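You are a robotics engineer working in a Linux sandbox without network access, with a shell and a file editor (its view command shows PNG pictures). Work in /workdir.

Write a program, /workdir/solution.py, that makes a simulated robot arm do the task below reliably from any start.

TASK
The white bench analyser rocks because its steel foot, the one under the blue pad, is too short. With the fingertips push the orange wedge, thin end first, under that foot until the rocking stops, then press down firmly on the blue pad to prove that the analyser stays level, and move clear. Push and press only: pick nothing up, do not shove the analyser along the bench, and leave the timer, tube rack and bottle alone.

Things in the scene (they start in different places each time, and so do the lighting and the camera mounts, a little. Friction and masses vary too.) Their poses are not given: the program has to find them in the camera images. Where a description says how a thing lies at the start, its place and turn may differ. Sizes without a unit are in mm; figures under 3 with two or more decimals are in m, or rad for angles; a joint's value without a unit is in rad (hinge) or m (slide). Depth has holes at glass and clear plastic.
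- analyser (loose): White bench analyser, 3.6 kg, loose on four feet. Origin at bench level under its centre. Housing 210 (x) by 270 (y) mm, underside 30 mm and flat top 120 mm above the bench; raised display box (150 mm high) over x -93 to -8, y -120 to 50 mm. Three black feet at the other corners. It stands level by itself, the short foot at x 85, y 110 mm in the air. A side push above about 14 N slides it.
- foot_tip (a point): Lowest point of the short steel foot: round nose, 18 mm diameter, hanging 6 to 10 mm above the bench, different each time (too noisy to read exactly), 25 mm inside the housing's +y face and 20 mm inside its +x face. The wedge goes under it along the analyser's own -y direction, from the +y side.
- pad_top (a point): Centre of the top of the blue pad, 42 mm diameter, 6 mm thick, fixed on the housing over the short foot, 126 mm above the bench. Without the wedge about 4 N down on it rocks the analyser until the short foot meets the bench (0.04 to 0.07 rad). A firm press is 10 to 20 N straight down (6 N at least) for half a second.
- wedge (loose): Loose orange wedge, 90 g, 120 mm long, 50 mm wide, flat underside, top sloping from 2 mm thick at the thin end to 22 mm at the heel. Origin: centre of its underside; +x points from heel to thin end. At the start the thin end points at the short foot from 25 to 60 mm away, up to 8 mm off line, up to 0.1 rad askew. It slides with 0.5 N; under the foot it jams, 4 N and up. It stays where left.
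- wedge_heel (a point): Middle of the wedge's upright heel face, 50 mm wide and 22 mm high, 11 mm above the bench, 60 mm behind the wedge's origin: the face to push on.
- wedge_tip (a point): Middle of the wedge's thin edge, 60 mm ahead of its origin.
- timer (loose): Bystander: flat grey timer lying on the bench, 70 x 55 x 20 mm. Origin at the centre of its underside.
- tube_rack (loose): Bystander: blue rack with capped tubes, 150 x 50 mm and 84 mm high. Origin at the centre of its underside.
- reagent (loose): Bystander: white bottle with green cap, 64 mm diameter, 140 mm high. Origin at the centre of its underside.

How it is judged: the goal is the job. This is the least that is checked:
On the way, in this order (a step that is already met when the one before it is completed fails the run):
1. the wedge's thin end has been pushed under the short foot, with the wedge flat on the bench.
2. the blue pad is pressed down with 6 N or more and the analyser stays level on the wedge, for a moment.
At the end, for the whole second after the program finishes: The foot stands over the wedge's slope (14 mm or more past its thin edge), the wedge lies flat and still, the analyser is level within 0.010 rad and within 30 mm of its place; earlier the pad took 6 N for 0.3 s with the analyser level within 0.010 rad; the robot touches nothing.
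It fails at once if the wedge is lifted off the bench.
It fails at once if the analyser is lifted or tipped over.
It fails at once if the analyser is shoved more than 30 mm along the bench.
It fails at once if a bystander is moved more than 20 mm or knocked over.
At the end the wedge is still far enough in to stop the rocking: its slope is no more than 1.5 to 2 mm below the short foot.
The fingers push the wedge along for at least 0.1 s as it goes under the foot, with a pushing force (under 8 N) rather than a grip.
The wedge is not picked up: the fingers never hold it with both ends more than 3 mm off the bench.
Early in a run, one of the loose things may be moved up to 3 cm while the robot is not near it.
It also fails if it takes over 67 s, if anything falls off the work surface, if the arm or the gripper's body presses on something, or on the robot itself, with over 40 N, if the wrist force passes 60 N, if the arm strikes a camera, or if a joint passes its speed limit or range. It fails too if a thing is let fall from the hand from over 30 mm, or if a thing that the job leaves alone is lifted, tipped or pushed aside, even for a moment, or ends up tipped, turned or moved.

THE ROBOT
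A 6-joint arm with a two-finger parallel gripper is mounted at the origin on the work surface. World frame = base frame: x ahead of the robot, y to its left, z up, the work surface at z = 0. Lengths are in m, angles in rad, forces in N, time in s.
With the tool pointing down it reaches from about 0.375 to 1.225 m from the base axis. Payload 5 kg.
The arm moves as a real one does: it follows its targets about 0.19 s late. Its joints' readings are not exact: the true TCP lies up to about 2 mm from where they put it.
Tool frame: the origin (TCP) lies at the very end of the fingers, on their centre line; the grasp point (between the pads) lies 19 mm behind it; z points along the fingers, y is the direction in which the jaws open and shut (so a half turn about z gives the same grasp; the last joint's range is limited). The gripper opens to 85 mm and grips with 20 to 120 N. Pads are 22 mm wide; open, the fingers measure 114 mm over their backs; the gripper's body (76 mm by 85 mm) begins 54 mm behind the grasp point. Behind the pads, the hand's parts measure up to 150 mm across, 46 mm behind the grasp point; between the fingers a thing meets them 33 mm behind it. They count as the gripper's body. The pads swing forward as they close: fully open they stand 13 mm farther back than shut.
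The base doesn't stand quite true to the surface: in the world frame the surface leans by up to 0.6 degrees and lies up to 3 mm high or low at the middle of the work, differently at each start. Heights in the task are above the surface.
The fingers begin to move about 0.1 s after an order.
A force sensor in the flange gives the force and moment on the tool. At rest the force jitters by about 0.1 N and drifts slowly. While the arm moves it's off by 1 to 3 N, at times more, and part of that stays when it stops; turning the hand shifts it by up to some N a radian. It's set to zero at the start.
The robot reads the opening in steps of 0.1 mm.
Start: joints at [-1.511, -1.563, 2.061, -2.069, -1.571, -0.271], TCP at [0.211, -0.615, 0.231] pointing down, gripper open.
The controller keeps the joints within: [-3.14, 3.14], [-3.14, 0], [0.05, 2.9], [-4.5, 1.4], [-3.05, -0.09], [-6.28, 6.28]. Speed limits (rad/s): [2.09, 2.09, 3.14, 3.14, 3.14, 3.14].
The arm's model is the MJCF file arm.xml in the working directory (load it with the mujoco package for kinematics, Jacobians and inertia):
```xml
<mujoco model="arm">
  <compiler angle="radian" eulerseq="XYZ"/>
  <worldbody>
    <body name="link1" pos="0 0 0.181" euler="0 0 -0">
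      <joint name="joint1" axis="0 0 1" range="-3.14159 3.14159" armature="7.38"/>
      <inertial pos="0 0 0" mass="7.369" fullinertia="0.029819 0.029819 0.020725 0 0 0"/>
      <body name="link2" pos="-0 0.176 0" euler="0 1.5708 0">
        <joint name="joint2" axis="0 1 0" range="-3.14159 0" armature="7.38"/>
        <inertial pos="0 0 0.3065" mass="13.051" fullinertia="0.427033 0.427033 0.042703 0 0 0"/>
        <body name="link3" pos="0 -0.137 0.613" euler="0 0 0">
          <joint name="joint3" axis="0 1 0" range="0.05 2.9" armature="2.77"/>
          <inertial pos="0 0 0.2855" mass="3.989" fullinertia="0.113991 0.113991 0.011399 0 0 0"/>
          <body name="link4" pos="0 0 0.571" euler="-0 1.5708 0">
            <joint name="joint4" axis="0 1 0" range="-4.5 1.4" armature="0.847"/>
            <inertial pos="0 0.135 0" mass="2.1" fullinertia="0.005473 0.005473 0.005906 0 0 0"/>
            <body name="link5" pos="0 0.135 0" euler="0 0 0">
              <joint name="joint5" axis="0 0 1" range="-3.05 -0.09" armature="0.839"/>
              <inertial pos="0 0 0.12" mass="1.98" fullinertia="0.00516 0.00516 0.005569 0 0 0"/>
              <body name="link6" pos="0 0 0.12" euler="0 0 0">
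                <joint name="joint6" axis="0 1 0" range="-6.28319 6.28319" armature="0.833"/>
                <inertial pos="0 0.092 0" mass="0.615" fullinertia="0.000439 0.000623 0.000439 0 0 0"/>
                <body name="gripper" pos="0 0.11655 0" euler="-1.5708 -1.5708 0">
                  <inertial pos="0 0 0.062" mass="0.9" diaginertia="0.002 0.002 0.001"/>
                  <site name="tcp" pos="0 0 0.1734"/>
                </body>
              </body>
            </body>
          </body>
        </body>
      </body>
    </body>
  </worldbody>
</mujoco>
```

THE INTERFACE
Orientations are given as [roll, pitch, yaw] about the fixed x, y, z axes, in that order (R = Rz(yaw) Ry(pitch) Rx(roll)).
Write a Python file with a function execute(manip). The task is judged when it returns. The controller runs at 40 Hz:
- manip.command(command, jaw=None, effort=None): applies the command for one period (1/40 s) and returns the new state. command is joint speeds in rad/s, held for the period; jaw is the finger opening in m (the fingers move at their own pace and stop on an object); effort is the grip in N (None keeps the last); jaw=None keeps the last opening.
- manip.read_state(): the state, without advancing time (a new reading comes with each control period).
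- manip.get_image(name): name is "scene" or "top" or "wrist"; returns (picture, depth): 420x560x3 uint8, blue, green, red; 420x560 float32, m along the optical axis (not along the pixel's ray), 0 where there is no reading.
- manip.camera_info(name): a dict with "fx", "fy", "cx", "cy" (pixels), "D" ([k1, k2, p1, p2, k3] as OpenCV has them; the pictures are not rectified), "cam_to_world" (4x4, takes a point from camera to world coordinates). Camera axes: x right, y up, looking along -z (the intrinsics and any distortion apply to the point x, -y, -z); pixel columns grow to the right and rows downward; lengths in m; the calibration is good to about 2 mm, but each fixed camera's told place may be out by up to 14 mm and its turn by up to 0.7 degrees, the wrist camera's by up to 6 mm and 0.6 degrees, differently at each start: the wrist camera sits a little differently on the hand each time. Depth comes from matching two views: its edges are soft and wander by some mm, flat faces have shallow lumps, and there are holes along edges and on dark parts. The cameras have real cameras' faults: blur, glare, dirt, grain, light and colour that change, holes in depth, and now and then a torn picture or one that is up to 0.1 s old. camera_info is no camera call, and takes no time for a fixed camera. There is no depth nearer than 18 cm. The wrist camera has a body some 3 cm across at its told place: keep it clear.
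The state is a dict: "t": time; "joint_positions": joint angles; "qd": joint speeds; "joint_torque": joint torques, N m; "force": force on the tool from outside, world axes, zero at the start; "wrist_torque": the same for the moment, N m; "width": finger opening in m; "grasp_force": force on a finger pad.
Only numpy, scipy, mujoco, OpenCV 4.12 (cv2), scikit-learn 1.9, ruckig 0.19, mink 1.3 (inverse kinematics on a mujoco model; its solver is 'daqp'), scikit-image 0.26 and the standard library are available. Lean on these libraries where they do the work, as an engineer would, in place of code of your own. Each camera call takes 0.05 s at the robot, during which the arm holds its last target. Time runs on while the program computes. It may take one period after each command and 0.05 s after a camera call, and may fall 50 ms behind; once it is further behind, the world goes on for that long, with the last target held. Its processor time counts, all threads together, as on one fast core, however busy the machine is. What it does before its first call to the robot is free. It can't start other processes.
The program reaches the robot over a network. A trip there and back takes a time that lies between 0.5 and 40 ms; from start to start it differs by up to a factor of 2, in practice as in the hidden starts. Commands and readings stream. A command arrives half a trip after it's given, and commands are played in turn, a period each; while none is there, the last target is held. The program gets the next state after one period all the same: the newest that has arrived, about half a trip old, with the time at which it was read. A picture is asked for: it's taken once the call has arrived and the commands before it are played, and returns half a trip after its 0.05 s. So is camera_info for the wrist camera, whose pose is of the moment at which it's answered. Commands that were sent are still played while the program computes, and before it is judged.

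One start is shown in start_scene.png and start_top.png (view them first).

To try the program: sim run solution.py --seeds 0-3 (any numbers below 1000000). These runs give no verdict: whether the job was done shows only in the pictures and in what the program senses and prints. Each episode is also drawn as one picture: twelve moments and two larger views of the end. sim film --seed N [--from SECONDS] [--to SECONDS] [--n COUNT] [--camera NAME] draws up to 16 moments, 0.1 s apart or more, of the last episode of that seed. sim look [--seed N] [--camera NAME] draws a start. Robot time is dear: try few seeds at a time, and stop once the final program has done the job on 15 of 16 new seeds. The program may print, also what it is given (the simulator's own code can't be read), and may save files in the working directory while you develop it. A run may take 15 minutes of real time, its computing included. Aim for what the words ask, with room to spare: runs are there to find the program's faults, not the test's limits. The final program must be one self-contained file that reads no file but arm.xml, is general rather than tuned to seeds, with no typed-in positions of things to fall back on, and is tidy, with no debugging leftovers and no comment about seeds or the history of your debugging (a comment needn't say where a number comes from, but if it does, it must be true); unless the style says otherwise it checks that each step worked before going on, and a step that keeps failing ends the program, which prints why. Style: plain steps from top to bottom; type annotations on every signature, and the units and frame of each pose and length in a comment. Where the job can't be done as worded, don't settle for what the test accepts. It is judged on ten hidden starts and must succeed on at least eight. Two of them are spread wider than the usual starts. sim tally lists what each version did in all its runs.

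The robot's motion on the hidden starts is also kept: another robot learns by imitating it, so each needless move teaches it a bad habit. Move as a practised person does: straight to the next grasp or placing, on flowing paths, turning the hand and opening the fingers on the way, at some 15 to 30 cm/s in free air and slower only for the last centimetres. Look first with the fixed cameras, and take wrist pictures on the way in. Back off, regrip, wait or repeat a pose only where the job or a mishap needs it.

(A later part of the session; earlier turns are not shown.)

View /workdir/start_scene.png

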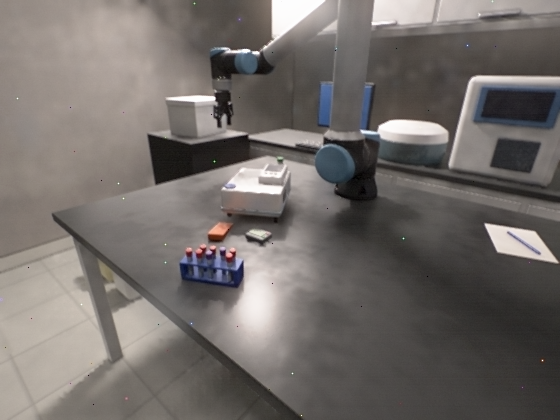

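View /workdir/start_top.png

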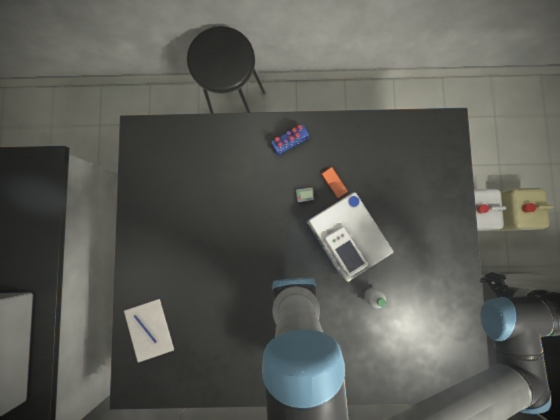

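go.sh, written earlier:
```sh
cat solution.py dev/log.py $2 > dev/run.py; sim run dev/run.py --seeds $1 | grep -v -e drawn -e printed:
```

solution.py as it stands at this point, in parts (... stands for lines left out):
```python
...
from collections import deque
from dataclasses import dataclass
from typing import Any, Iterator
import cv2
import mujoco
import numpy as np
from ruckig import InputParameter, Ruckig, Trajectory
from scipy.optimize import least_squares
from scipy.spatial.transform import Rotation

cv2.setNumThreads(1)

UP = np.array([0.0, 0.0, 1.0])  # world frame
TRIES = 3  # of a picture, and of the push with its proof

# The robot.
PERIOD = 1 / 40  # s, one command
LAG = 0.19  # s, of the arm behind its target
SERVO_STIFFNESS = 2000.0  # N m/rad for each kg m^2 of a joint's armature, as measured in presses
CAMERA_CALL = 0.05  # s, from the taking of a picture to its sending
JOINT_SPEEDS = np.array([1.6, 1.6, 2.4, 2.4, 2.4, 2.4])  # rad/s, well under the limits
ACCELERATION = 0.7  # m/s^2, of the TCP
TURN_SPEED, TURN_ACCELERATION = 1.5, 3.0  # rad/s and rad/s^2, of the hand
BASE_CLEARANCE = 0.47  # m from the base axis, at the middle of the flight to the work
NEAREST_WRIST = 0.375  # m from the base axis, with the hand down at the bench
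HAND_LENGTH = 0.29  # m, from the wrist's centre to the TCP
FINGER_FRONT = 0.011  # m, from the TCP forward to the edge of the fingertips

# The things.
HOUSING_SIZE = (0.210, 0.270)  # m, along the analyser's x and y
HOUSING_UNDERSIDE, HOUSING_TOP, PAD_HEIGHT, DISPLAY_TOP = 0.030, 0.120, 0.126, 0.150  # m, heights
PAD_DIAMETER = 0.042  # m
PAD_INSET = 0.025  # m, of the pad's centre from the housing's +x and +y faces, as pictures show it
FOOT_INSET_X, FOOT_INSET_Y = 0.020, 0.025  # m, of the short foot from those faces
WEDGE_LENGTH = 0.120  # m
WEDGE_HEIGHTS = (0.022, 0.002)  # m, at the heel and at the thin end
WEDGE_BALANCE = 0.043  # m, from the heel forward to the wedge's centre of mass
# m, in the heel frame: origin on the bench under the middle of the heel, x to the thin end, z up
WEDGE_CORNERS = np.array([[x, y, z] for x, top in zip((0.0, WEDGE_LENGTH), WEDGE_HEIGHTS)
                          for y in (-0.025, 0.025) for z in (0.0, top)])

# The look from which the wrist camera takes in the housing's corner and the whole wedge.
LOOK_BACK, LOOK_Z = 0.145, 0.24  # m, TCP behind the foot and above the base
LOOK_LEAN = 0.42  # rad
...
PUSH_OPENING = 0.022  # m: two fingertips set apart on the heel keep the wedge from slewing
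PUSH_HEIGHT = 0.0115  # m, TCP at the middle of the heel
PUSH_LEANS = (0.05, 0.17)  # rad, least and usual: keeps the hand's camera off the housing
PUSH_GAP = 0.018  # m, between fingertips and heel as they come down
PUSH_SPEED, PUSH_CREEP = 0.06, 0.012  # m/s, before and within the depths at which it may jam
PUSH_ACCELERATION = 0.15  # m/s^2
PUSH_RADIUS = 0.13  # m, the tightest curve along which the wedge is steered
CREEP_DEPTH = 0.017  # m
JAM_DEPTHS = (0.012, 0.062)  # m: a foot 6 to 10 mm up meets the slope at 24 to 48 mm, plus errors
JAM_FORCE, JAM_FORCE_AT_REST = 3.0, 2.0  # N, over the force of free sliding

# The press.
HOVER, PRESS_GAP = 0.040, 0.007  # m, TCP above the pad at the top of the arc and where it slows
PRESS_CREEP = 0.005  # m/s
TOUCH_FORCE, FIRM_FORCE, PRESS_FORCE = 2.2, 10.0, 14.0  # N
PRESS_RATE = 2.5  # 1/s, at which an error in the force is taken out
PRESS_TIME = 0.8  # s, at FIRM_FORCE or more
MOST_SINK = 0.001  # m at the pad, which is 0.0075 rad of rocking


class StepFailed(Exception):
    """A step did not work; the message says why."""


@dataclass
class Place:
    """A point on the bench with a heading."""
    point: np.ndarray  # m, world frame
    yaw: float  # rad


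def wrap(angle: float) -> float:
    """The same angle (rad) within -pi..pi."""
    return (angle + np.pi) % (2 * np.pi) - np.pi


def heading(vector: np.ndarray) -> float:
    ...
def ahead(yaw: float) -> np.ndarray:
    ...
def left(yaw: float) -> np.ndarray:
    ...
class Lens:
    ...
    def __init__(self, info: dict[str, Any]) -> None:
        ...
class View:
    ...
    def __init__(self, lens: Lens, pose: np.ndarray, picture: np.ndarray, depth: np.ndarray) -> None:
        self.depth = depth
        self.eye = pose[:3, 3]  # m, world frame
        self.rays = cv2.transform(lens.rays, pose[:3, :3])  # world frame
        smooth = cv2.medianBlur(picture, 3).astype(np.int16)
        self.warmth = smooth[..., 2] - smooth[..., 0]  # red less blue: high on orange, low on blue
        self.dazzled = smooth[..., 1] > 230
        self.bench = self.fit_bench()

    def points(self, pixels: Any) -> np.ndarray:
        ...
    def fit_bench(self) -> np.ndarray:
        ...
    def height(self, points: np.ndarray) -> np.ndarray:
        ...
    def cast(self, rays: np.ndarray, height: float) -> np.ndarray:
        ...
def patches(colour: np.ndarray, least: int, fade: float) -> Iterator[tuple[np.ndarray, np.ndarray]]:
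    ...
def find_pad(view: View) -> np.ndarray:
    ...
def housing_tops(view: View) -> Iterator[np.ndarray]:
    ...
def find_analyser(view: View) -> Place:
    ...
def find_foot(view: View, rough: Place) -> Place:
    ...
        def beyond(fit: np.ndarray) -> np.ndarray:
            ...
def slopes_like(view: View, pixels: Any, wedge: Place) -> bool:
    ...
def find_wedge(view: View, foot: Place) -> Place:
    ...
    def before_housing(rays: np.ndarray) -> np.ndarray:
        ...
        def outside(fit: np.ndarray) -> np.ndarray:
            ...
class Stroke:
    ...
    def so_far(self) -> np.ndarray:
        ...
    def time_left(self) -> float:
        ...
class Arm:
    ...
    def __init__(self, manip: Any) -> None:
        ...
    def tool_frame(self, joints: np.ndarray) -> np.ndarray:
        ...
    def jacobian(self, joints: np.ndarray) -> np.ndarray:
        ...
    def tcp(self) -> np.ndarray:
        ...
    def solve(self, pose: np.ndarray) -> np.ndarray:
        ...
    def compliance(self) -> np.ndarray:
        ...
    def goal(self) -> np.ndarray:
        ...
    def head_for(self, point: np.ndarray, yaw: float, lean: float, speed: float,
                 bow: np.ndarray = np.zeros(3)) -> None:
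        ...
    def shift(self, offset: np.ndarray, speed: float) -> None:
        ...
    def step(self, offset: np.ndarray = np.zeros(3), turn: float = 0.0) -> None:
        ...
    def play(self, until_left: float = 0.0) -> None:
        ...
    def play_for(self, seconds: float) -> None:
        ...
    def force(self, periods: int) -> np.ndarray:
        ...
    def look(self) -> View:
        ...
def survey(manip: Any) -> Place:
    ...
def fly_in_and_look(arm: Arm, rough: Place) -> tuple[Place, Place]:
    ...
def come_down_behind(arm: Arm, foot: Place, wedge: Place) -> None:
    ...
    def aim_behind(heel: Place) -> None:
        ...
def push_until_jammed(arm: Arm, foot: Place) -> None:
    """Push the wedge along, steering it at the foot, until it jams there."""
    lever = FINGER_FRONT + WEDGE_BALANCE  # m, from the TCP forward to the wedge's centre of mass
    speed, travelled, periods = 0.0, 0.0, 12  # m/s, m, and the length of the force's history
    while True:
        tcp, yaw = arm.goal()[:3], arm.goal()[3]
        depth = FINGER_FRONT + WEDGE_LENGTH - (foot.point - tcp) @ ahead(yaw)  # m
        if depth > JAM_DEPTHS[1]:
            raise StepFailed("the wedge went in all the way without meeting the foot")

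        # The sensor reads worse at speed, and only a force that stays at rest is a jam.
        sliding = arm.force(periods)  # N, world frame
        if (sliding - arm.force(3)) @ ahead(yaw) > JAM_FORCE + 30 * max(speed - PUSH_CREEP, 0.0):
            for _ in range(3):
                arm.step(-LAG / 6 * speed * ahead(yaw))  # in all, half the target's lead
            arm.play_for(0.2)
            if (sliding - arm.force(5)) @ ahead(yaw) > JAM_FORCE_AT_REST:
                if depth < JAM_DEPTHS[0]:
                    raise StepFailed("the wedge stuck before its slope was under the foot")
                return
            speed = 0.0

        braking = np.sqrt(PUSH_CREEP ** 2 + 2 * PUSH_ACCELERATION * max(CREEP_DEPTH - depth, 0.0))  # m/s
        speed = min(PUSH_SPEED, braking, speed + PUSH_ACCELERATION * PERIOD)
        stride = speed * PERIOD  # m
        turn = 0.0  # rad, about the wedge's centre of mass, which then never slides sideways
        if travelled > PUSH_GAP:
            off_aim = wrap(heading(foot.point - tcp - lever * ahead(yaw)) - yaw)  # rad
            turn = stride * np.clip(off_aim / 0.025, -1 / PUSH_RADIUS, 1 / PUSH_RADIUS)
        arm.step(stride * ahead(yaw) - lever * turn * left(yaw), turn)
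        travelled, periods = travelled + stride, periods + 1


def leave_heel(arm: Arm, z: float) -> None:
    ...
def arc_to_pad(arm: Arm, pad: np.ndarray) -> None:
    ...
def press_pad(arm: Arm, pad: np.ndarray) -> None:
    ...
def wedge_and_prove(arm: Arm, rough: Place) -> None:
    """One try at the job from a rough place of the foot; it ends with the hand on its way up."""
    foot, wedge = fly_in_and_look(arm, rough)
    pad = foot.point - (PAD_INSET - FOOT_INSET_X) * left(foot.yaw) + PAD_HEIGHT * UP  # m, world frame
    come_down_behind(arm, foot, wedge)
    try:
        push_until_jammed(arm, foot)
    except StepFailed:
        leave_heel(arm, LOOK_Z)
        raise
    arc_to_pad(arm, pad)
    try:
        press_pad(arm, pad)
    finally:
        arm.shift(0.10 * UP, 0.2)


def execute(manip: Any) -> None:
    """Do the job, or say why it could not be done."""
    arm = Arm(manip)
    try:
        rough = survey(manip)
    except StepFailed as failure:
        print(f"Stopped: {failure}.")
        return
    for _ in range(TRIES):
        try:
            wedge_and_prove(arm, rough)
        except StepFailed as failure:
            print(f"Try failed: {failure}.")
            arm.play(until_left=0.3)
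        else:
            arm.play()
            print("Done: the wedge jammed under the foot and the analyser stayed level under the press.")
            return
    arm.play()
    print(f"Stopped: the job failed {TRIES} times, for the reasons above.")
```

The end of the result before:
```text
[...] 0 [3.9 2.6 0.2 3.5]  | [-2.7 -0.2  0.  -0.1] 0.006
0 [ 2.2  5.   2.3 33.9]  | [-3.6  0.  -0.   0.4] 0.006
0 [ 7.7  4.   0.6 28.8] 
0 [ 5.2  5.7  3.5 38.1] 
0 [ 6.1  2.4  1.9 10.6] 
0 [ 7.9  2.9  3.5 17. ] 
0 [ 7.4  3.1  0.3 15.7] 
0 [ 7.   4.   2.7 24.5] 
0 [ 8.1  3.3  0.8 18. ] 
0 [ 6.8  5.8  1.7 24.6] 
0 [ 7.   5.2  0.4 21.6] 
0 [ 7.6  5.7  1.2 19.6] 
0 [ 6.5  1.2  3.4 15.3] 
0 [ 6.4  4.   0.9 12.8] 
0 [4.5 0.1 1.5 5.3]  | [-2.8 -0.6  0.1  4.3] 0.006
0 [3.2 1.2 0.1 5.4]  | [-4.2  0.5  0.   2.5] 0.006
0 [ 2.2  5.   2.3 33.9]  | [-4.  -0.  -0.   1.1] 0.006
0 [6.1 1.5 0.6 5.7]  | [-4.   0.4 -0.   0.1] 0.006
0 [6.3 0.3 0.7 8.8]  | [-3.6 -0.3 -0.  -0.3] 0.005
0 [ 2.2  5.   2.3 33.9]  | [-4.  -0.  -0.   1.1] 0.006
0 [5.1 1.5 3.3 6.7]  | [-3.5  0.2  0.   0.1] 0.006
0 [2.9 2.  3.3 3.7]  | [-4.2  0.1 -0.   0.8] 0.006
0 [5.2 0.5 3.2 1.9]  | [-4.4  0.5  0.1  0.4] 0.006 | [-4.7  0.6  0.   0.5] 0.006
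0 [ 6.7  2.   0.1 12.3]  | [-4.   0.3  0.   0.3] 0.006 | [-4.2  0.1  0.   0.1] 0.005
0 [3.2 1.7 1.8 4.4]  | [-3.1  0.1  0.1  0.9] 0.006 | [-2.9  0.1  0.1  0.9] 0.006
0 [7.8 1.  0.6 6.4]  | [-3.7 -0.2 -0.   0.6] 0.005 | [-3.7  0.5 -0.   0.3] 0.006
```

```bash
cd /workdir; python3 - <<'E'
s=open('solution.py').read()
def R(a,b):
    global s
    assert s.count(a)==1,a
    s=s.replace(a,b)
R('''PAD_INSET = 0.025  # m, of the pad's centre from the housing's +x and +y faces, as pictures show it
FOOT_INSET_X, FOOT_INSET_Y = 0.020, 0.025  # m, of the short foot from those faces
''','''FOOT_INSET_X, FOOT_INSET_Y = 0.020, 0.025  # m, of the short foot from the housing's +x and +y faces
PAD_AHEAD, PAD_RIGHT = 0.004, 0.005  # m, from the foot along the analyser's -y and -x, as pictured
''')
R("    pad = foot.point - (PAD_INSET - FOOT_INSET_X) * left(foot.yaw) + PAD_HEIGHT * UP  # m, world frame\n",
"    # m, world frame\n    pad = foot.point + PAD_AHEAD * ahead(foot.yaw) - PAD_RIGHT * left(foot.yaw) + PAD_HEIGHT * UP\n")
open('solution.py','w').write(s)
E
cat > dev/after.py <<'E'

_wp3=wedge_and_prove
def wedge_and_prove(arm,foot):
    _wp3(arm,foot); arm.play(.3); arm.jaw=.085; print('  AFTER'); f,w=fly_in_and_look(arm,foot); print('  foot',f.point)
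_ff=find_foot
def find_foot(v,r):
    f=_ff(v,r); print('  foot',f.point,'%.3f'%f.yaw); return f
E
sed -i 's/pad,f,w=fly/f,w=fly/; s/0.047\*ahead/0.062*ahead/; s/side\*0.042/side*0.041/' dev/nudge.py; cat dev/nudge.py dev/after.py > dev/na.py
sh dev/go.sh 13,20,11 dev/na.py; sh dev/go.sh 30-33 dev/after.py
```

```text
seed 13: ran (21.39 s)
  peaks (forces smoothed over 0.04 s; joint_speed as a share of its limit): {'wrist_N': 11.99, 'joint_speed': 0.47}
      foot [0.4552 0.1221 0.0062] 1.551
      wedge [ 0.4482 -0.0434  0.005 ] yaw 1.55 along 0.0456 lat -0.0037 aim -0.0187 dyaw 0.090
      nudged 1
      foot [0.4552 0.1218 0.0067] 1.548
      wedge [ 0.4714 -0.0448  0.0054] yaw 1.55 along 0.0461 lat 0.0200 aim 0.0280 dyaw -0.048
      wedge [ 0.471  -0.0454  0.0047] yaw 1.55 along 0.0468 lat 0.0197 aim 0.0279 dyaw -0.049
      push t 13.2 depth 0.0306 lat 0.0013 dyaw 0.229 Fpeak 4.5 Fend 3.9 noise max 0.7
      pad [0.4591 0.1297 0.1315]
      press t 18.4 dz -0.0023 sink 0.0004 peak 12.1 latpeak 5.5 end [ 2.6569 -0.6621 11.3308]
      AFTER
      foot [0.4552 0.1215 0.0063] 1.548
      wedge [0.4749 0.0317 0.0055] yaw 1.55 along -0.0307 lat 0.0217 aim 0.0014 dyaw 0.223
      foot [0.4552 0.1215 0.0038]
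    Done: the wedge jammed under the foot and the analyser stayed level under the press.
    dev/logs/1799214701223249861.pkl
seed 20: ran (21.85 s, 0.05 s of it while the program computed)
  peaks (forces smoothed over 0.04 s; joint_speed as a share of its limit): {'wrist_N': 12.7, 'joint_speed': 0.38}
      foot [ 0.6025 -0.0394  0.0029] -1.396
      wedge [0.57   0.1058 0.0029] yaw -1.40 along 0.0286 lat 0.0067 aim 0.0011 dyaw 0.038
      nudged -1
      foot [ 0.6022 -0.0396  0.0039] -1.397
      wedge [0.5988 0.1115 0.004 ] yaw -1.40 along 0.0295 lat -0.0228 aim -0.0260 dyaw 0.022
      wedge [0.5982 0.1104 0.0031] yaw -1.40 along 0.0285 lat -0.0220 aim -0.0255 dyaw 0.024
      push t 14.1 depth 0.0386 lat -0.0015 dyaw -0.280 Fpeak 5.3 Fend 4.7 noise max 1.3
      pad [ 0.5981 -0.0483  0.1309]
      press t 18.8 dz 0.0004 sink 0.0005 peak 12.6 latpeak 4.0 end [ 2.1147  0.0438 12.5369]
      AFTER
      foot [ 0.6023 -0.0393  0.0031] -1.394
      wedge [0.6105 0.045  0.0032] yaw -1.39 along -0.0384 lat -0.0228 aim -0.0001 dyaw -0.271
      foot [ 0.6023 -0.0393  0.0019]
    Done: the wedge jammed under the foot and the analyser stayed level under the press.
    dev/logs/1799214701227115494.pkl
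seed 11: ran (21.8 s, 0.05 s of it while the program computed)
  peaks (forces smoothed over 0.04 s; joint_speed as a share of its limit): {'wrist_N': 12.58, 'joint_speed': 0.41}
      foot [ 0.5449 -0.0002 -0.0064] -1.262
      wedge [ 0.5028  0.1407 -0.0065] yaw -1.26 along 0.0270 lat -0.0028 aim -0.0158 dyaw 0.089
      nudged -1
      foot [ 0.5448 -0.0006 -0.0054] -1.263
      wedge [ 0.5324  0.152  -0.0058] yaw -1.26 along 0.0292 lat -0.0343 aim -0.0433 dyaw 0.060
      wedge [ 0.5323  0.1517 -0.0061] yaw -1.26 along 0.0289 lat -0.0342 aim -0.0446 dyaw 0.071
      push t 13.9 depth 0.0326 lat -0.0048 dyaw -0.442 Fpeak 4.9 Fend 4.2 noise max 1.1
      pad [ 0.5454 -0.0062  0.1227]
      press t 18.7 dz 0.0016 sink 0.0004 peak 12.6 latpeak 4.5 end [ 1.7525  0.1199 12.0763]
      AFTER
      foot [ 0.5451 -0.0007 -0.0061] -1.263
      wedge [ 0.5576  0.0889 -0.0063] yaw -1.26 along -0.0385 lat -0.0391 aim -0.0008 dyaw -0.438
      foot [ 0.5451 -0.0007 -0.0037]
    Done: the wedge jammed under the foot and the analyser stayed level under the press.
    dev/logs/1799214701408291393.pkl
3 run
seed 30: ran (16.6 s, 0.06 s of it while the program computed)
  peaks (forces smoothed over 0.04 s; joint_speed as a share of its limit): {'wrist_N': 11.9, 'joint_speed': 0.39}
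      foot [ 0.5355 -0.0836 -0.0012] 2.404
      wedge [ 0.6453 -0.1959 -0.001 ] yaw 2.40 along 0.0368 lat -0.0093 aim -0.0061 dyaw -0.020
      wedge [ 0.6466 -0.1963 -0.0009] yaw 2.40 along 0.0381 lat -0.0087 aim -0.0050 dyaw -0.024
      push t 9.2 depth 0.0465 lat -0.0002 dyaw -0.090 Fpeak 5.1 Fend 4.7 noise max 0.8
      pad [ 0.5355 -0.0755  0.1246]
      press t 13.6 dz 0.0014 sink 0.0004 peak 11.7 latpeak 5.1 end [ 2.2285 -1.4902 11.3943]
      AFTER
      foot [ 0.5356 -0.0838 -0.0011] 2.404
      wedge [ 0.5865 -0.1389 -0.0011] yaw 2.40 along -0.0453 lat -0.0066 aim -0.0003 dyaw -0.084
      foot [ 0.5356 -0.0838 -0.0007]
    Done: the wedge jammed under the foot and the analyser stayed level under the press.
    dev/logs/1799214716291689799.pkl
seed 31: ran (16.19 s, 0.1 s of it while the program computed)
  peaks (forces smoothed over 0.04 s; joint_speed as a share of its limit): {'wrist_N': 12.52, 'joint_speed': 0.41}
      foot [ 0.4644 -0.0597  0.0045] 1.635
      wedge [ 0.4872 -0.2046  0.0044] yaw 1.63 along 0.0260 lat 0.0135 aim -0.0009 dyaw 0.098
      wedge [ 0.4863 -0.2046  0.0033] yaw 1.63 along 0.0261 lat 0.0126 aim -0.0016 dyaw 0.097
      push t 8.1 depth 0.0420 lat 0.0001 dyaw 0.087 Fpeak 4.6 Fend 4.0 noise max 0.9
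      pad [ 0.4663 -0.0519  0.1293]
      press t 13.1 dz -0.0014 sink 0.0005 peak 11.9 latpeak 5.2 end [ 2.1514 -1.8079 11.3357]
      AFTER
      foot [ 0.4646 -0.0599  0.0047] 1.632
      wedge [ 0.4759 -0.1344  0.0046] yaw 1.63 along -0.0450 lat 0.0067 aim 0.0011 dyaw 0.074
      foot [ 0.4646 -0.0599  0.0028]
    Done: the wedge jammed under the foot and the analyser stayed level under the press.
    dev/logs/1799214716298932324.pkl
seed 32: ran (17.42 s, 0.06 s of it while the program computed)
  peaks (forces smoothed over 0.04 s; joint_speed as a share of its limit): {'wrist_N': 12.27, 'joint_speed': 0.46}
      foot [0.4892 0.015  0.0033] -1.121
      wedge [0.4166 0.1807 0.0034] yaw -1.12 along 0.0608 lat -0.0066 aim -0.0185 dyaw 0.066
      wedge [0.4159 0.1778 0.0035] yaw -1.12 along 0.0585 lat -0.0048 aim -0.0167 dyaw 0.067
      push t 9.7 depth 0.0445 lat -0.0002 dyaw -0.104 Fpeak 5.1 Fend 4.4 noise max 0.9
      pad [0.4881 0.0055 0.1305]
      press t 14.3 dz 0.0004 sink 0.0005 peak 11.7 latpeak 5.0 end [ 2.6027  0.0366 11.6008]
      AFTER
      foot [0.489  0.0149 0.0037] -1.119
      wedge [0.4607 0.0872 0.0036] yaw -1.12 along -0.0426 lat -0.0061 aim 0.0022 dyaw -0.107
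      foot [0.489  0.0149 0.0022]
    Done: the wedge jammed under the foot and the analyser stayed level under the press.
    dev/logs/1799214716221373848.pkl
seed 33: ran (16.75 s, 0.06 s of it while the program computed)
  peaks (forces smoothed over 0.04 s; joint_speed as a share of its limit): {'wrist_N': 11.81, 'joint_speed': 0.45}
      foot [ 0.5148 -0.0317  0.0022] -1.533
      wedge [0.5108 0.1396 0.0018] yaw -1.53 along 0.0513 lat -0.0024 aim 0.0073 dyaw -0.057
      wedge [0.5095 0.1393 0.0007] yaw -1.53 along 0.0511 lat -0.0010 aim 0.0094 dyaw -0.061
      push t 8.7 depth 0.0360 lat 0.0001 dyaw 0.014 Fpeak 5.2 Fend 4.4 noise max 1.2
      pad [ 0.5109 -0.0397  0.1261]
      press t 13.7 dz -0.0009 sink 0.0005 peak 11.9 latpeak 4.2 end [ 2.5657 -0.168  11.7521]
      AFTER
      foot [ 0.5149 -0.0319  0.0023] -1.534
      wedge [0.5093 0.047  0.002 ] yaw -1.53 along -0.0409 lat 0.0026 aim 0.0017 dyaw 0.011
      foot [ 0.5149 -0.0319  0.0014]
    Done: the wedge jammed under the foot and the analyser stayed level under the press.
    dev/logs/1799214716099360801.pkl
4 run
```

```bash
cd /workdir; python3 - <<'E'
s=open('solution.py').read()
def R(a,b):
    global s
    assert s.count(a)==1,a
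    s=s.replace(a,b)
R("2.2, 10.0, 14.0","2.2, 10.5, 16.0")
s=s[:s.index("def execute")]+'''def execute(manip: Any) -> None:
    """Do the job, or say why it could not be done."""
    arm = Arm(manip)
    try:
        rough = survey(manip)
        for _ in range(TRIES):
            try:
                wedge_and_prove(arm, rough)
            except StepFailed as failure:
                print(f"Try failed: {failure}.")
                arm.play(until_left=0.3)
            else:
                arm.play()
                print("Done: the wedge jammed under the foot and the analyser stayed level under the press.")
                return
        arm.play()
        print(f"Stopped: the job failed {TRIES} times, for the reasons above.")
    except StepFailed as failure:
        print(f"Stopped: {failure}.")
'''
R("WEDGE_BALANCE = 0.043  # m, from the heel forward to the wedge's centre of mass","WEDGE_BALANCE = 0.043  # m, from the heel forward to the wedge's centroid")
s=s.replace("wedge's centre of mass","wedge's centroid")
R("TRIES = 3  # of a picture, and of the push with its proof","TRIES = 3  # of a step that fails")
open('solution.py','w').write(s)
E
sed -n '150,300p;420,600p' solution.py; awk 'length>115' solution.py; sim run solution.py --seeds 100-107 | grep -v -e drawn -e printed:
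```

```text
        return points[..., 2] - points[..., :2] @ self.bench[:2] - self.bench[2]

    def cast(self, rays: np.ndarray, height: float) -> np.ndarray:
        """Where rays from the eye (world frame) come down to a height (m), in m, world frame."""
        climb = rays[:, 2] - rays[:, :2] @ self.bench[:2]
        return self.eye + rays * ((height - self.height(self.eye)) / climb)[:, None]


def patches(colour: np.ndarray, least: int, fade: float) -> Iterator[tuple[np.ndarray, np.ndarray]]:
    """Rows and columns of each patch of `least` pixels or more that is strong in colour.

    A patch ends where its colour falls to the share `fade` of its lead over the surroundings,
    so that its outline does not depend on the light.
    """
    for level in (110, 70, 40, 22):
        _, cores, stats, _ = cv2.connectedComponentsWithStats((colour > level).astype(np.uint8))
        for label in 1 + np.argsort(-stats[1:, cv2.CC_STAT_AREA])[:12]:
            x, y, width, height, area = stats[label]
            if area < least:
                break
            reach = max(width, height)
            box = np.s_[max(y - reach, 0):y + height + reach, max(x - reach, 0):x + width + reach]
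            core = colour[box][cores[box] == label]
            ground = np.percentile(colour[box][::3, ::3], 35)
            strong = (colour >= ground + fade * (np.percentile(core, 70) - ground)).astype(np.uint8)
            row, column = np.argwhere((cores[box] == label) & (colour[box] == core.max()))[0]
            area = cv2.floodFill(strong, None, (int(column + box[1].start), int(row + box[0].start)), 2)[0]
            if least <= area <= colour.size // 4:
                yield np.nonzero(strong == 2)


def find_pad(view: View) -> np.ndarray:
    """Centre of the pad's top (m, world frame): a blue disc, half of it or more in view."""
    for patch in patches(-view.warmth, 25, 0.5):
        disc = view.cast(view.rays[patch], PAD_HEIGHT)
        hull = cv2.convexHull(disc[:, :2].astype(np.float32))
        centre, radius = cv2.minEnclosingCircle(hull)
        heights = view.height(view.points(patch)[view.depth[patch] > 0])  # m, none when close up
        if (0.75 < 2 * radius / PAD_DIAMETER < 1.25 and cv2.contourArea(hull) > 0.5 * np.pi * radius ** 2
                and (len(heights) < 10 or abs(np.median(heights) - PAD_HEIGHT) < 0.018)):
            return np.r_[centre, disc[:, 2].mean()]
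    raise StepFailed("the blue pad is not in view")


def housing_tops(view: View) -> Iterator[np.ndarray]:
    """A mask of each broad region measured as high as the housing or its display, largest first."""
    heights = view.height(view.points(np.s_[:, :]))  # m
    high = (view.depth > 0) & (heights > HOUSING_TOP - 0.015) & (heights < DISPLAY_TOP + 0.015)
    joined = (high | ((view.depth == 0) & view.dazzled)).astype(np.uint8)  # glare holes the depth
    joined = cv2.morphologyEx(joined, cv2.MORPH_CLOSE, np.ones((3, 3), np.uint8))
    joined = cv2.morphologyEx(joined, cv2.MORPH_OPEN, np.ones((7, 7), np.uint8))
    _, labels, stats, _ = cv2.connectedComponentsWithStats(joined)
    for label in 1 + np.argsort(-stats[1:, cv2.CC_STAT_AREA])[:6]:
        top = high & (labels == label)
        if top.sum() >= 500:
            yield top


def find_analyser(view: View) -> Place:
    """The short foot, roughly, from a view of the whole analyser: its display tells its turn."""
    for top in housing_tops(view):
        points = view.points(top)  # m, world frame
        display = points[view.height(points) > (HOUSING_TOP + DISPLAY_TOP) / 2]  # m, world frame
        centre, size, degrees = cv2.minAreaRect(points[:, :2].astype(np.float32))
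        if len(display) < 30 or np.any(np.abs(np.sort(size) - HOUSING_SIZE) > 0.04):
            continue
        centre = np.r_[centre, points[0, 2] - view.height(points[0])]  # m, world frame
        # The display lies ahead of the centre and to its right, the short foot behind and left.
        yaws = np.radians(degrees) + np.arange(4) * np.pi / 2
        yaw = max(yaws, key=lambda y: (display.mean(axis=0) - centre) @ (ahead(y) - left(y)))
        behind, beside = HOUSING_SIZE[1] / 2 - FOOT_INSET_Y, HOUSING_SIZE[0] / 2 - FOOT_INSET_X  # m
        return Place(centre - behind * ahead(yaw) + beside * left(yaw), wrap(yaw))
    raise StepFailed("the analyser is not in view")


def find_foot(view: View, rough: Place) -> Place:
    """The bench under the short foot, heading along the analyser's -y, from the housing's corner."""
    for top in housing_tops(view):
        outlines = cv2.findContours(top.astype(np.uint8), cv2.RETR_EXTERNAL, cv2.CHAIN_APPROX_NONE)[0]
        columns, rows = np.vstack(outlines)[::2, 0].T
        edge = view.points((rows, columns)) - rough.point  # m, world axes

        def beyond(fit: np.ndarray) -> np.ndarray:
            """How far (m) the outline lies outside a corner given as yaw, back face and left face."""
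            return np.maximum(-edge @ ahead(fit[0]) - fit[1], edge @ left(fit[0]) - fit[2])

        guesses = [np.array([yaw, np.max(-edge @ ahead(yaw)), np.max(edge @ left(yaw))])
                   for yaw in rough.yaw + np.linspace(-0.4, 0.4, 41)]
        guess = max(guesses, key=lambda fit: np.sum(beyond(fit) > -0.006))
        edge = edge[beyond(guess) > -0.012]
        yaw, back, side = least_squares(beyond, guess, loss="cauchy", f_scale=0.002, max_nfev=15).x
        point = rough.point - (back - FOOT_INSET_Y) * ahead(yaw) + (side - FOOT_INSET_X) * left(yaw)
        if len(edge) >= 60 and np.linalg.norm(point - rough.point) < 0.09:
            return Place(point - view.height(point) * UP, yaw)
    raise StepFailed("the analyser's corner is not in view")


def slopes_like(view: View, pixels: Any, wedge: Place) -> bool:
    """False if the depth at the pixels is not that of the wedge's slope, so its heel is elsewhere."""
    points = view.points(pixels)[view.depth[pixels] > 0]  # m, world frame
    slope = np.interp((points - wedge.point) @ ahead(wedge.yaw), (0.0, WEDGE_LENGTH), WEDGE_HEIGHTS)  # m
    return len(points) < 50 or abs(np.median(view.height(points) - slope)) < 0.0025


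def find_wedge(view: View, foot: Place) -> Place:
    """The wedge's heel frame, from its orange outline; its thin end may be under the housing."""

    def before_housing(rays: np.ndarray) -> np.ndarray:
        """How far (m) rays (world frame) pass outside the +y face, which mirrors the orange."""
        passes = [(foot.point - view.cast(rays, h)) @ ahead(foot.yaw) for h in (HOUSING_UNDERSIDE, HOUSING_TOP)]
        return np.minimum(*passes) - FOOT_INSET_Y

    for rows, columns in patches(view.warmth, 400, 0.33):
        clear = before_housing(view.rays[rows, columns]) > 0.003
        mask = np.zeros(view.depth.shape, np.uint8)
        mask[rows[clear], columns[clear]] = 1
        if clear.sum() < 400:
            continue
        outline = max(cv2.findContours(mask, cv2.RETR_EXTERNAL, cv2.CHAIN_APPROX_NONE)[0], key=len)[:, 0]
        rays = view.rays[outline[:, 1], outline[:, 0]][::1 + len(outline) // 200]
        rays = rays[before_housing(rays) > 0.008]
        if len(rays) < 30:
            continue

        # A first guess from the box around the outline, then the model's outline laid on it.
        rim = view.cast(rays, 0.018)  # m, world frame
        centre, size, degrees = cv2.minAreaRect(rim[:, :2].astype(np.float32))
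        middle = np.r_[centre, rim[:, 2].mean() - 0.018]  # m, world frame
        if min(size) < 0.025 or max(size) > 0.15 or np.linalg.norm(middle - foot.point) > 0.25:
            continue
        yaw = foot.yaw + wrap(4 * (np.radians(degrees) - foot.yaw)) / 4
        along = (rim - middle) @ ahead(yaw)  # m
        heel = middle + along.min() * ahead(yaw)  # m, world frame
        edge = view.cast(rays[along < along.max() - 0.008], 0.0)[:, :2]  # m, world frame

        def outside(fit: np.ndarray) -> np.ndarray:
            """How far (m) the outline lies outside the model; fit is x, y, yaw and the blur."""
            corners = [fit[0], fit[1], heel[2]] + WEDGE_CORNERS @ np.array([ahead(fit[2]), left(fit[2]), UP])
            cast = view.cast(corners - view.eye, 0.0)[:, :2]
            hull = cast[cv2.convexHull(cast.astype(np.float32), returnPoints=False)[:, 0]]
            sides = np.roll(hull, -1, axis=0) - hull
            normals = np.c_[sides[:, 1], -sides[:, 0]] / np.linalg.norm(sides, axis=1, keepdims=True)
            return np.max(edge @ normals.T - np.sum(hull * normals, axis=1), axis=1) - fit[3]

        fit = least_squares(outside, [heel[0], heel[1], yaw, 0.0], loss="cauchy", f_scale=0.001,
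                            x_scale=[1, 1, 20, 1], max_nfev=15)
        wedge = Place(np.r_[fit.x[:2], heel[2]], fit.x[2])
        if (np.median(np.abs(fit.fun)) < 0.0015 and abs(fit.x[3]) < 0.005
                and slopes_like(view, np.nonzero(mask), wedge)):
            return wedge
    raise StepFailed("the wedge is not in view")
            self.step()

    def play_for(self, seconds: float) -> None:
        """Play on for a time (s)."""
        for _ in range(round(seconds / PERIOD)):
            self.step()

    def force(self, periods: int) -> np.ndarray:
        """Median force on the tool (N, world frame) over the last periods."""
        return np.median(list(self.forces)[-periods:], axis=0)

    def look(self) -> View:
        """Take a wrist picture."""
        picture, depth = self.manip.get_image("wrist")
        state = self.manip.read_state()
        joints = state["joint_positions"] - CAMERA_CALL * state["qd"]  # rad, when it was taken
        return View(self.lens, self.tool_frame(joints) @ self.mount, picture, depth)


# ------------------------------------------------------------------------------------------- steps


def survey(manip: Any) -> Place:
    """Find the short foot roughly with the fixed cameras."""
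    for name in ("top",) * TRIES + ("scene",) * TRIES:
        info = manip.camera_info(name)
        try:
            return find_analyser(View(Lens(info), info["cam_to_world"], *manip.get_image(name)))
        except StepFailed as failure:
            reason = failure
    raise StepFailed(f"from the fixed cameras, {reason}")


def fly_in_and_look(arm: Arm, rough: Place) -> tuple[Place, Place]:
    """Fly in behind the foot's rough place; return the foot and the wedge as seen from there."""
    start = arm.goal()
    point = np.r_[(rough.point - LOOK_BACK * ahead(rough.yaw))[:2], LOOK_Z]  # m, world frame
    carried = start[3] + heading(point) - heading(start)  # rad, the yaw if only the base turned
    middle = np.r_[(start[:2] + point[:2]) / 2, 0.0]  # m, world frame
    clearance = min(BASE_CLEARANCE, np.linalg.norm(start[:2]), np.linalg.norm(point[:2]))  # m
    bow = middle * max(0.0, clearance / np.linalg.norm(middle) - 1)  # m, world frame
    arm.head_for(point, carried + wrap(rough.yaw - carried), LOOK_LEAN, 0.29, bow)
    arm.play()
    for _ in range(2 * TRIES):
        arm.play_for(0.075)
        try:
            view = arm.look()
            foot = find_foot(view, rough)
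            wedge = find_wedge(view, foot)
        except StepFailed as failure:
            reason = failure
        else:
            # The camera's told place is about as unsure in z as the bench is of lying at z = 0.
            drop = 0.4 * foot.point[2] * UP  # m, world frame
            return Place(foot.point - drop, foot.yaw), Place(wedge.point - drop, wedge.yaw)
    raise StepFailed(f"from the wrist camera, {reason}")


def come_down_behind(arm: Arm, foot: Place, wedge: Place) -> None:
    """Bring the fingertips down behind the heel, checking on the way that it is still there."""

    def aim_behind(heel: Place) -> None:
        """Head for the place behind the heel at which the push begins."""
        point = heel.point - (PUSH_GAP + FINGER_FRONT) * ahead(heel.yaw)  # m, world frame
        point[2] = wedge.point[2] + PUSH_HEIGHT
        # Leaning draws the wrist back, so lean less where that would fold the arm up.
        outward = max(np.cos(heel.yaw - heading(point)), 0.01)
        lean = np.clip((np.linalg.norm(point[:2]) - NEAREST_WRIST) / (HAND_LENGTH * outward), *PUSH_LEANS)
        arm.head_for(point, arm.goal()[3] + wrap(heel.yaw - arm.goal()[3]), lean, 0.2)

    arm.jaw = PUSH_OPENING
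    aim_behind(wedge)
    arm.play(until_left=0.55)
    try:
        seen = find_wedge(arm.look(), foot)
    except StepFailed:
        seen = wedge  # a spoilt picture is no sign that it has moved
    # Follow it sideways or back. If it has gone forward, the push just has further to go.
    point = seen.point - max((seen.point - wedge.point) @ ahead(seen.yaw), 0.0) * ahead(seen.yaw)
    if np.linalg.norm((point - wedge.point)[:2]) > 0.008 or abs(wrap(seen.yaw - wedge.yaw)) > 0.1:
        aim_behind(Place(point, seen.yaw))
    arm.play(until_left=0.1)


def push_until_jammed(arm: Arm, foot: Place) -> None:
    """Push the wedge along, steering it at the foot, until it jams there."""
    lever = FINGER_FRONT + WEDGE_BALANCE  # m, from the TCP forward to the wedge's centroid
    speed, travelled, periods = 0.0, 0.0, 12  # m/s, m, and the length of the force's history
    while True:
        tcp, yaw = arm.goal()[:3], arm.goal()[3]
        depth = FINGER_FRONT + WEDGE_LENGTH - (foot.point - tcp) @ ahead(yaw)  # m
        if depth > JAM_DEPTHS[1]:
            raise StepFailed("the wedge went in all the way without meeting the foot")

        # The sensor reads worse at speed, and only a force that stays at rest is a jam.
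        sliding = arm.force(periods)  # N, world frame
        if (sliding - arm.force(3)) @ ahead(yaw) > JAM_FORCE + 30 * max(speed - PUSH_CREEP, 0.0):
            for _ in range(3):
                arm.step(-LAG / 6 * speed * ahead(yaw))  # in all, half the target's lead
            arm.play_for(0.2)
            if (sliding - arm.force(5)) @ ahead(yaw) > JAM_FORCE_AT_REST:
                if depth < JAM_DEPTHS[0]:
                    raise StepFailed("the wedge stuck before its slope was under the foot")
                return
            speed = 0.0

        braking = np.sqrt(PUSH_CREEP ** 2 + 2 * PUSH_ACCELERATION * max(CREEP_DEPTH - depth, 0.0))  # m/s
        speed = min(PUSH_SPEED, braking, speed + PUSH_ACCELERATION * PERIOD)
        stride = speed * PERIOD  # m
        turn = 0.0  # rad, about the wedge's centroid, which then never slides sideways
        if travelled > PUSH_GAP:
            off_aim = wrap(heading(foot.point - tcp - lever * ahead(yaw)) - yaw)  # rad
            turn = stride * np.clip(off_aim / 0.025, -1 / PUSH_RADIUS, 1 / PUSH_RADIUS)
        arm.step(stride * ahead(yaw) - lever * turn * left(yaw), turn)
        travelled, periods = travelled + stride, periods + 1


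def leave_heel(arm: Arm, z: float) -> None:
    """Start back off the heel, so as not to drag it up, and then up to z (m, world frame)."""
    arm.shift(-0.012 * ahead(arm.goal()[3]), 0.1)
    arm.play(until_left=0.15)
    arm.shift((z - arm.goal()[2]) * UP, 0.25)


def arc_to_pad(arm: Arm, pad: np.ndarray) -> None:
    """Swing from the heel to just above the pad (m, world frame), shutting the fingers."""
    leave_heel(arm, pad[2] + HOVER)
    arm.play(until_left=0.5)
    arm.jaw = 0.0
    arm.head_for(pad + HOVER * UP, arm.goal()[3], 0.0, 0.2)
    arm.play(until_left=0.2)
    arm.shift((PRESS_GAP - HOVER) * UP, 0.07)
    arm.play_for(0.25)
    try:
        off = (find_pad(arm.look()) - pad) * [1, 1, 0]  # m, world frame
    except StepFailed:
        off = np.zeros(3)  # a spoilt picture is no sign that it has moved
    if np.linalg.norm(off) > 0.008:
        arm.shift(off, 0.1)
    arm.play(until_left=0.1)


def press_pad(arm: Arm, pad: np.ndarray) -> None:
    """Press straight down on the pad (m, world frame), and check that it does not give way."""
    touch_z = arm.tcp()[2]  # m, world frame: the TCP when last free of the pad
    zero, give = arm.force(10), arm.compliance()  # N and m/N, world frame
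    touching_for, firm_for = 0.0, 0.0  # s
    for _ in range(round(8.0 / PERIOD)):
        force = arm.force(1) - zero  # N, world frame
        least = TOUCH_FORCE / 2 if touching_for else TOUCH_FORCE  # N: rocking takes little force
        touching_for = touching_for + PERIOD if force[2] >= least else 0.0
        firm_for = firm_for + PERIOD if force[2] >= FIRM_FORCE else 0.0
        if touching_for == 0:
            zero, touch_z = arm.force(20), arm.tcp()[2]
            if touch_z < pad[2] - 0.012:
                raise StepFailed("the fingers did not meet the pad")
            arm.step(-PRESS_CREEP * PERIOD * UP)
        elif touching_for == PERIOD:
            arm.step(LAG * PRESS_CREEP * UP - give @ (PRESS_FORCE * UP))  # swap the lead for the press
        else:
            arm.step(PRESS_RATE * PERIOD * give @ (force - PRESS_FORCE * UP))
        if touching_for > 0.3 and touch_z - arm.tcp()[2] > MOST_SINK:
            raise StepFailed("the analyser still rocks under the press")
        if firm_for >= PRESS_TIME:
            return
    raise StepFailed("the press did not become firm")


def wedge_and_prove(arm: Arm, rough: Place) -> None:
    """One try at the job from a rough place of the foot; it ends with the hand on its way up."""
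    foot, wedge = fly_in_and_look(arm, rough)
    # m, world frame
    pad = foot.point + PAD_AHEAD * ahead(foot.yaw) - PAD_RIGHT * left(foot.yaw) + PAD_HEIGHT * UP
    come_down_behind(arm, foot, wedge)
    try:
        push_until_jammed(arm, foot)
    except StepFailed:
        leave_heel(arm, LOOK_Z)
        raise
    arc_to_pad(arm, pad)
    try:
seed 100: ran (15.91 s, 0.05 s of it while the program computed)
  peaks (forces smoothed over 0.04 s; joint_speed as a share of its limit): {'wrist_N': 15.83, 'joint_speed': 0.37}
    Done: the wedge jammed under the foot and the analyser stayed level under the press.
seed 101: ran (15.06 s, 0.05 s of it while the program computed)
  peaks (forces smoothed over 0.04 s; joint_speed as a share of its limit): {'wrist_N': 13.57, 'joint_speed': 0.4}
    Done: the wedge jammed under the foot and the analyser stayed level under the press.
seed 102: ran (15.19 s, 0.05 s of it while the program computed)
  peaks (forces smoothed over 0.04 s; joint_speed as a share of its limit): {'wrist_N': 13.76, 'joint_speed': 0.39}
    Done: the wedge jammed under the foot and the analyser stayed level under the press.
seed 103: ran (17.12 s, 0.06 s of it while the program computed)
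  peaks (forces smoothed over 0.04 s; joint_speed as a share of its limit): {'wrist_N': 14.29, 'joint_speed': 0.45}
    Done: the wedge jammed under the foot and the analyser stayed level under the press.
seed 104: ran (16.46 s)
  peaks (forces smoothed over 0.04 s; joint_speed as a share of its limit): {'wrist_N': 14.04, 'joint_speed': 0.37}
    Done: the wedge jammed under the foot and the analyser stayed level under the press.
seed 105: ran (15.49 s)
  peaks (forces smoothed over 0.04 s; joint_speed as a share of its limit): {'wrist_N': 14.14, 'joint_speed': 0.41}
    Done: the wedge jammed under the foot and the analyser stayed level under the press.
seed 106: ran (15.83 s)
  peaks (forces smoothed over 0.04 s; joint_speed as a share of its limit): {'wrist_N': 13.8, 'joint_speed': 0.34}
    Done: the wedge jammed under the foot and the analyser stayed level under the press.
seed 107: ran (15.11 s)
  peaks (forces smoothed over 0.04 s; joint_speed as a share of its limit): {'wrist_N': 14.24, 'joint_speed': 0.35}
    Done: the wedge jammed under the foot and the analyser stayed level under the press.
8 run
```

```bash
cd /workdir; sim run solution.py --seeds 108-115 | grep -v -e drawn -e printed:; sim tally | tail -8; python3 - <<'E'
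import cv2,glob,numpy as np
L=[cv2.resize(cv2.imread(glob.glob('pics/film_*_%d.png'%s)[0])[675:,:600],(400,300)) for s in range(100,116)]
cv2.imwrite('dev/t.png',np.vstack([np.hstack(L[i:i+4]) for i in range(0,16,4)]))
E
sim film --seed 110 --from 4.5 --to 14.5 --n 16 --camera wrist
```

View /workdir/dev/t.png

```text
seed 108: ran (14.92 s)
  peaks (forces smoothed over 0.04 s; joint_speed as a share of its limit): {'wrist_N': 14.78, 'joint_speed': 0.36}
    Done: the wedge jammed under the foot and the analyser stayed level under the press.
seed 109: ran (15.31 s, 0.05 s of it while the program computed)
  peaks (forces smoothed over 0.04 s; joint_speed as a share of its limit): {'wrist_N': 13.86, 'joint_speed': 0.39}
    Done: the wedge jammed under the foot and the analyser stayed level under the press.
seed 110: ran (15.21 s)
  peaks (forces smoothed over 0.04 s; joint_speed as a share of its limit): {'wrist_N': 14.46, 'joint_speed': 0.39}
    Done: the wedge jammed under the foot and the analyser stayed level under the press.
seed 111: ran (15.99 s)
  peaks (forces smoothed over 0.04 s; joint_speed as a share of its limit): {'wrist_N': 13.05, 'joint_speed': 0.42}
    Done: the wedge jammed under the foot and the analyser stayed level under the press.
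seed 112: ran (14.47 s)
  peaks (forces smoothed over 0.04 s; joint_speed as a share of its limit): {'wrist_N': 13.93, 'joint_speed': 0.37}
    Done: the wedge jammed under the foot and the analyser stayed level under the press.
seed 113: ran (14.92 s)
  peaks (forces smoothed over 0.04 s; joint_speed as a share of its limit): {'wrist_N': 13.71, 'joint_speed': 0.41}
    Done: the wedge jammed under the foot and the analyser stayed level under the press.
seed 114: ran (14.84 s)
  peaks (forces smoothed over 0.04 s; joint_speed as a share of its limit): {'wrist_N': 13.21, 'joint_speed': 0.43}
    Done: the wedge jammed under the foot and the analyser stayed level under the press.
seed 115: ran (14.23 s)
  peaks (forces smoothed over 0.04 s; joint_speed as a share of its limit): {'wrist_N': 14.75, 'joint_speed': 0.36}
    Done: the wedge jammed under the foot and the analyser stayed level under the press.
8 run
version 3, dev/run.py: 12 runs, on seeds 10-21; peak wrist force 0 N, highest fall 0 mm, largest shift of a thing to be left alone 0 mm
version 4, dev/run.py: 4 runs, on seeds 0-3; peak wrist force 62 N, highest fall 0 mm, largest shift of a thing to be left alone 0 mm
version 5, dev/run.py: 4 runs, on seeds 2,10,12,16; peak wrist force 13 N, highest fall 0 mm, largest shift of a thing to be left alone 0 mm
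version 6, dev/run.py: 3 runs, on seeds 13-14,20; peak wrist force 15 N, highest fall 0 mm, largest shift of a thing to be left alone 0 mm
version 7, dev/run.py: 1 runs, on seeds 16; peak wrist force 13 N, highest fall 0 mm, largest shift of a thing to be left alone 0 mm
version 8, dev/run.py: 3 runs, on seeds 11,13,20; peak wrist force 13 N, highest fall 0 mm, largest shift of a thing to be left alone 0 mm
version 9, dev/run.py: 4 runs, on seeds 30-33; peak wrist force 12 N, highest fall 0 mm, largest shift of a thing to be left alone 0 mm
version 10, solution.py as it stands: 16 runs, on seeds 100-115; peak wrist force 16 N, highest fall 0 mm, largest shift of a thing to be left alone 0 mm
picture: /workdir/pics/part_0_110.png
```

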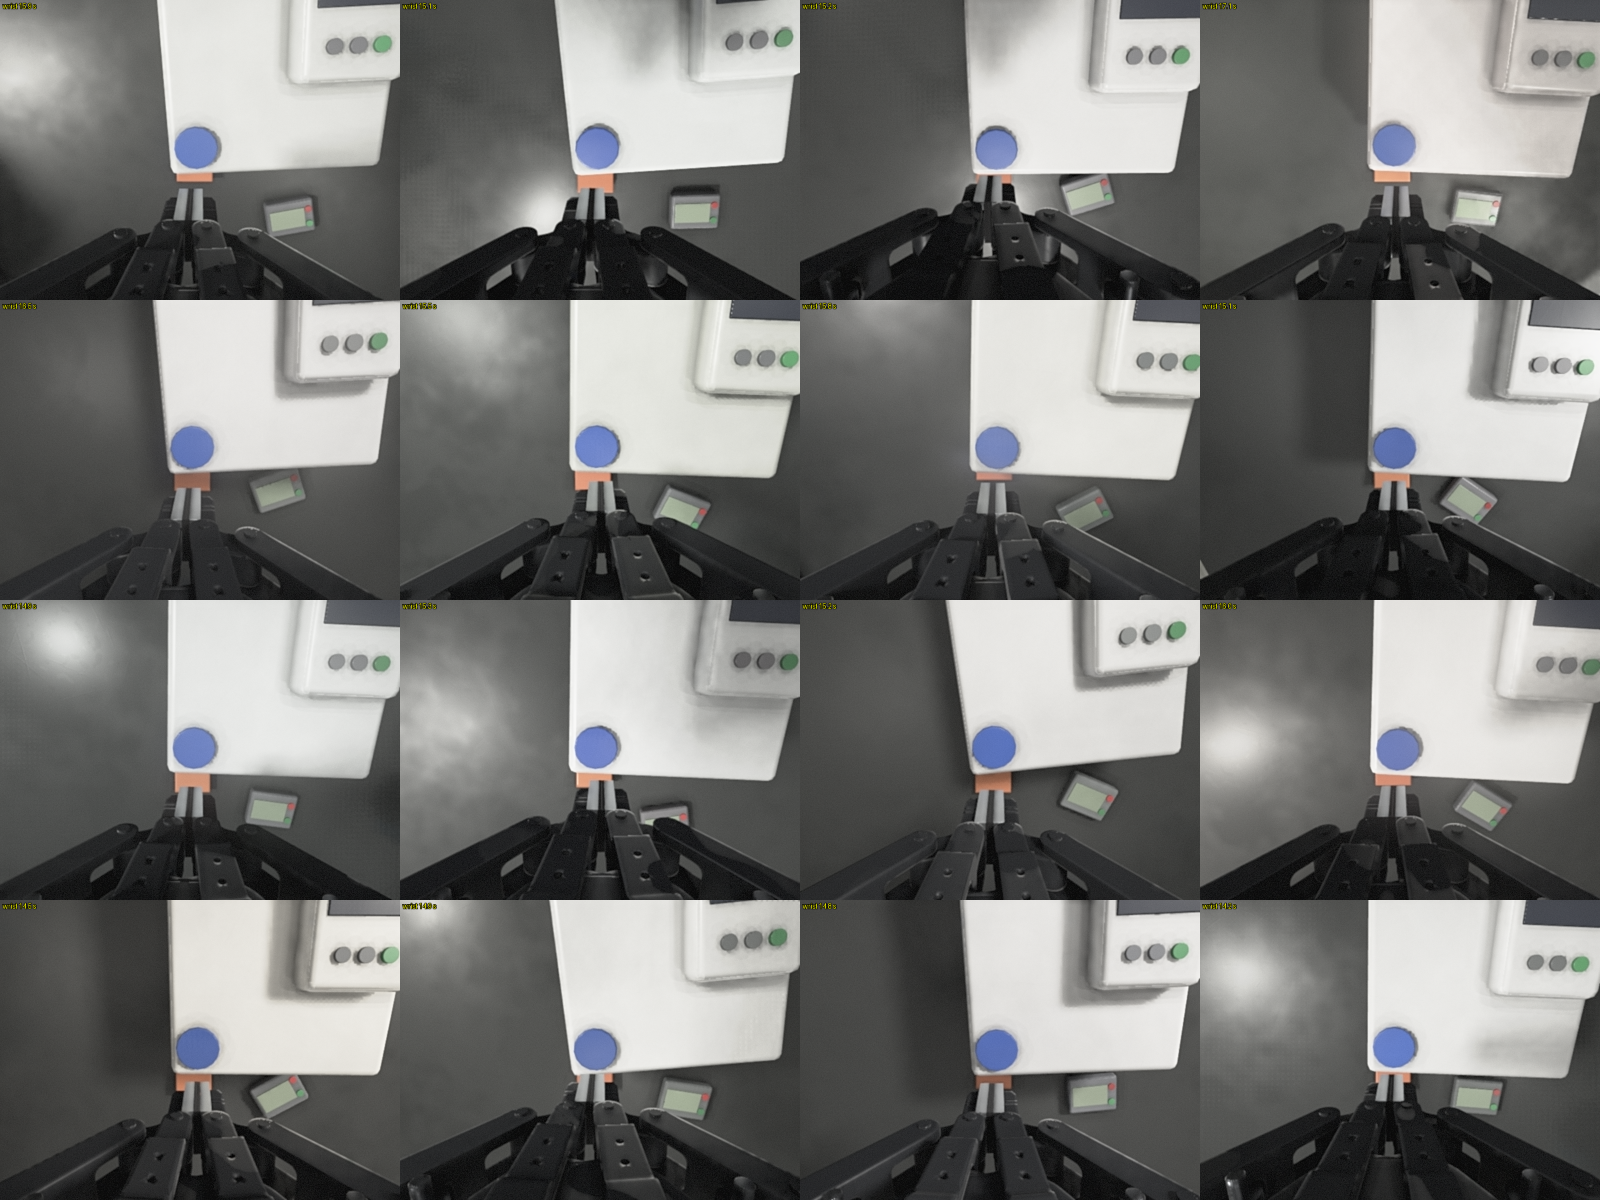

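View /workdir/pics/part_0_110.png

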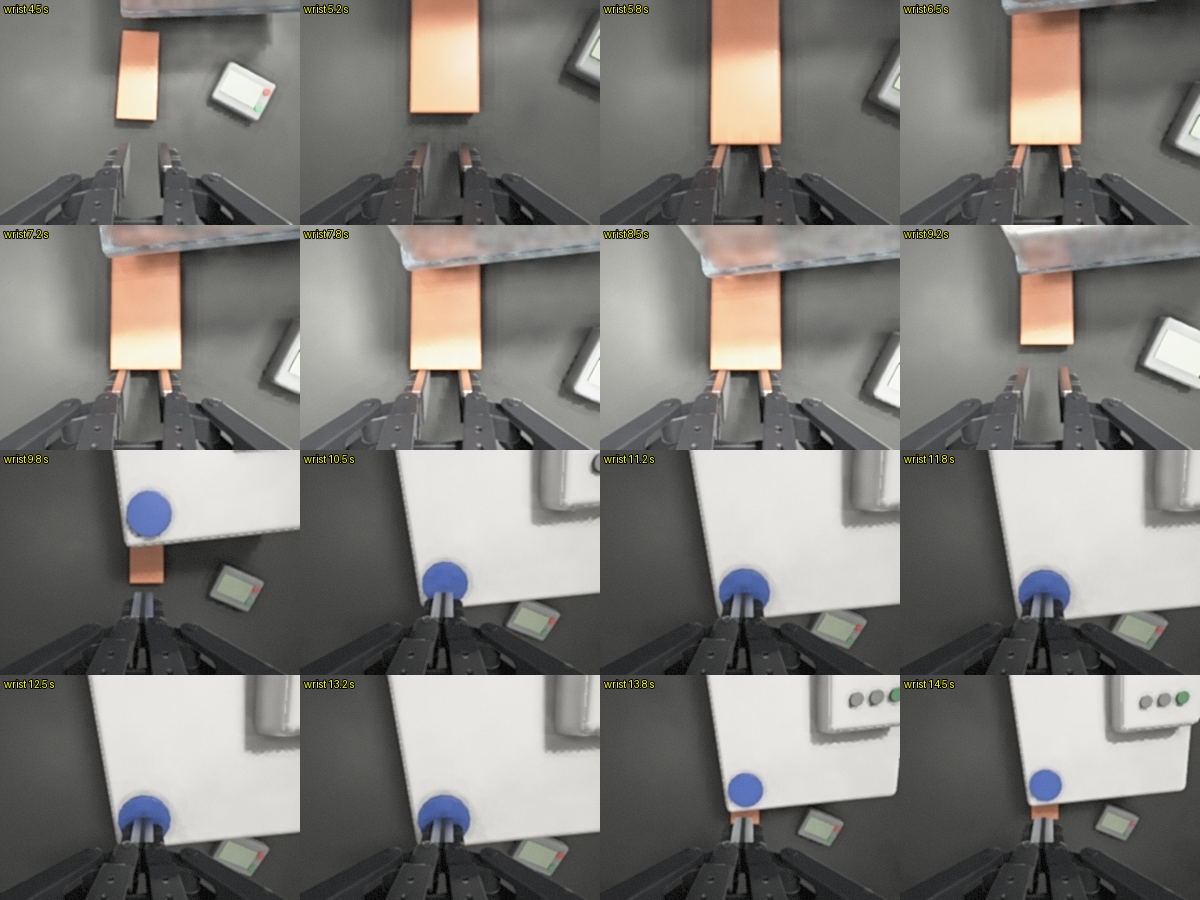

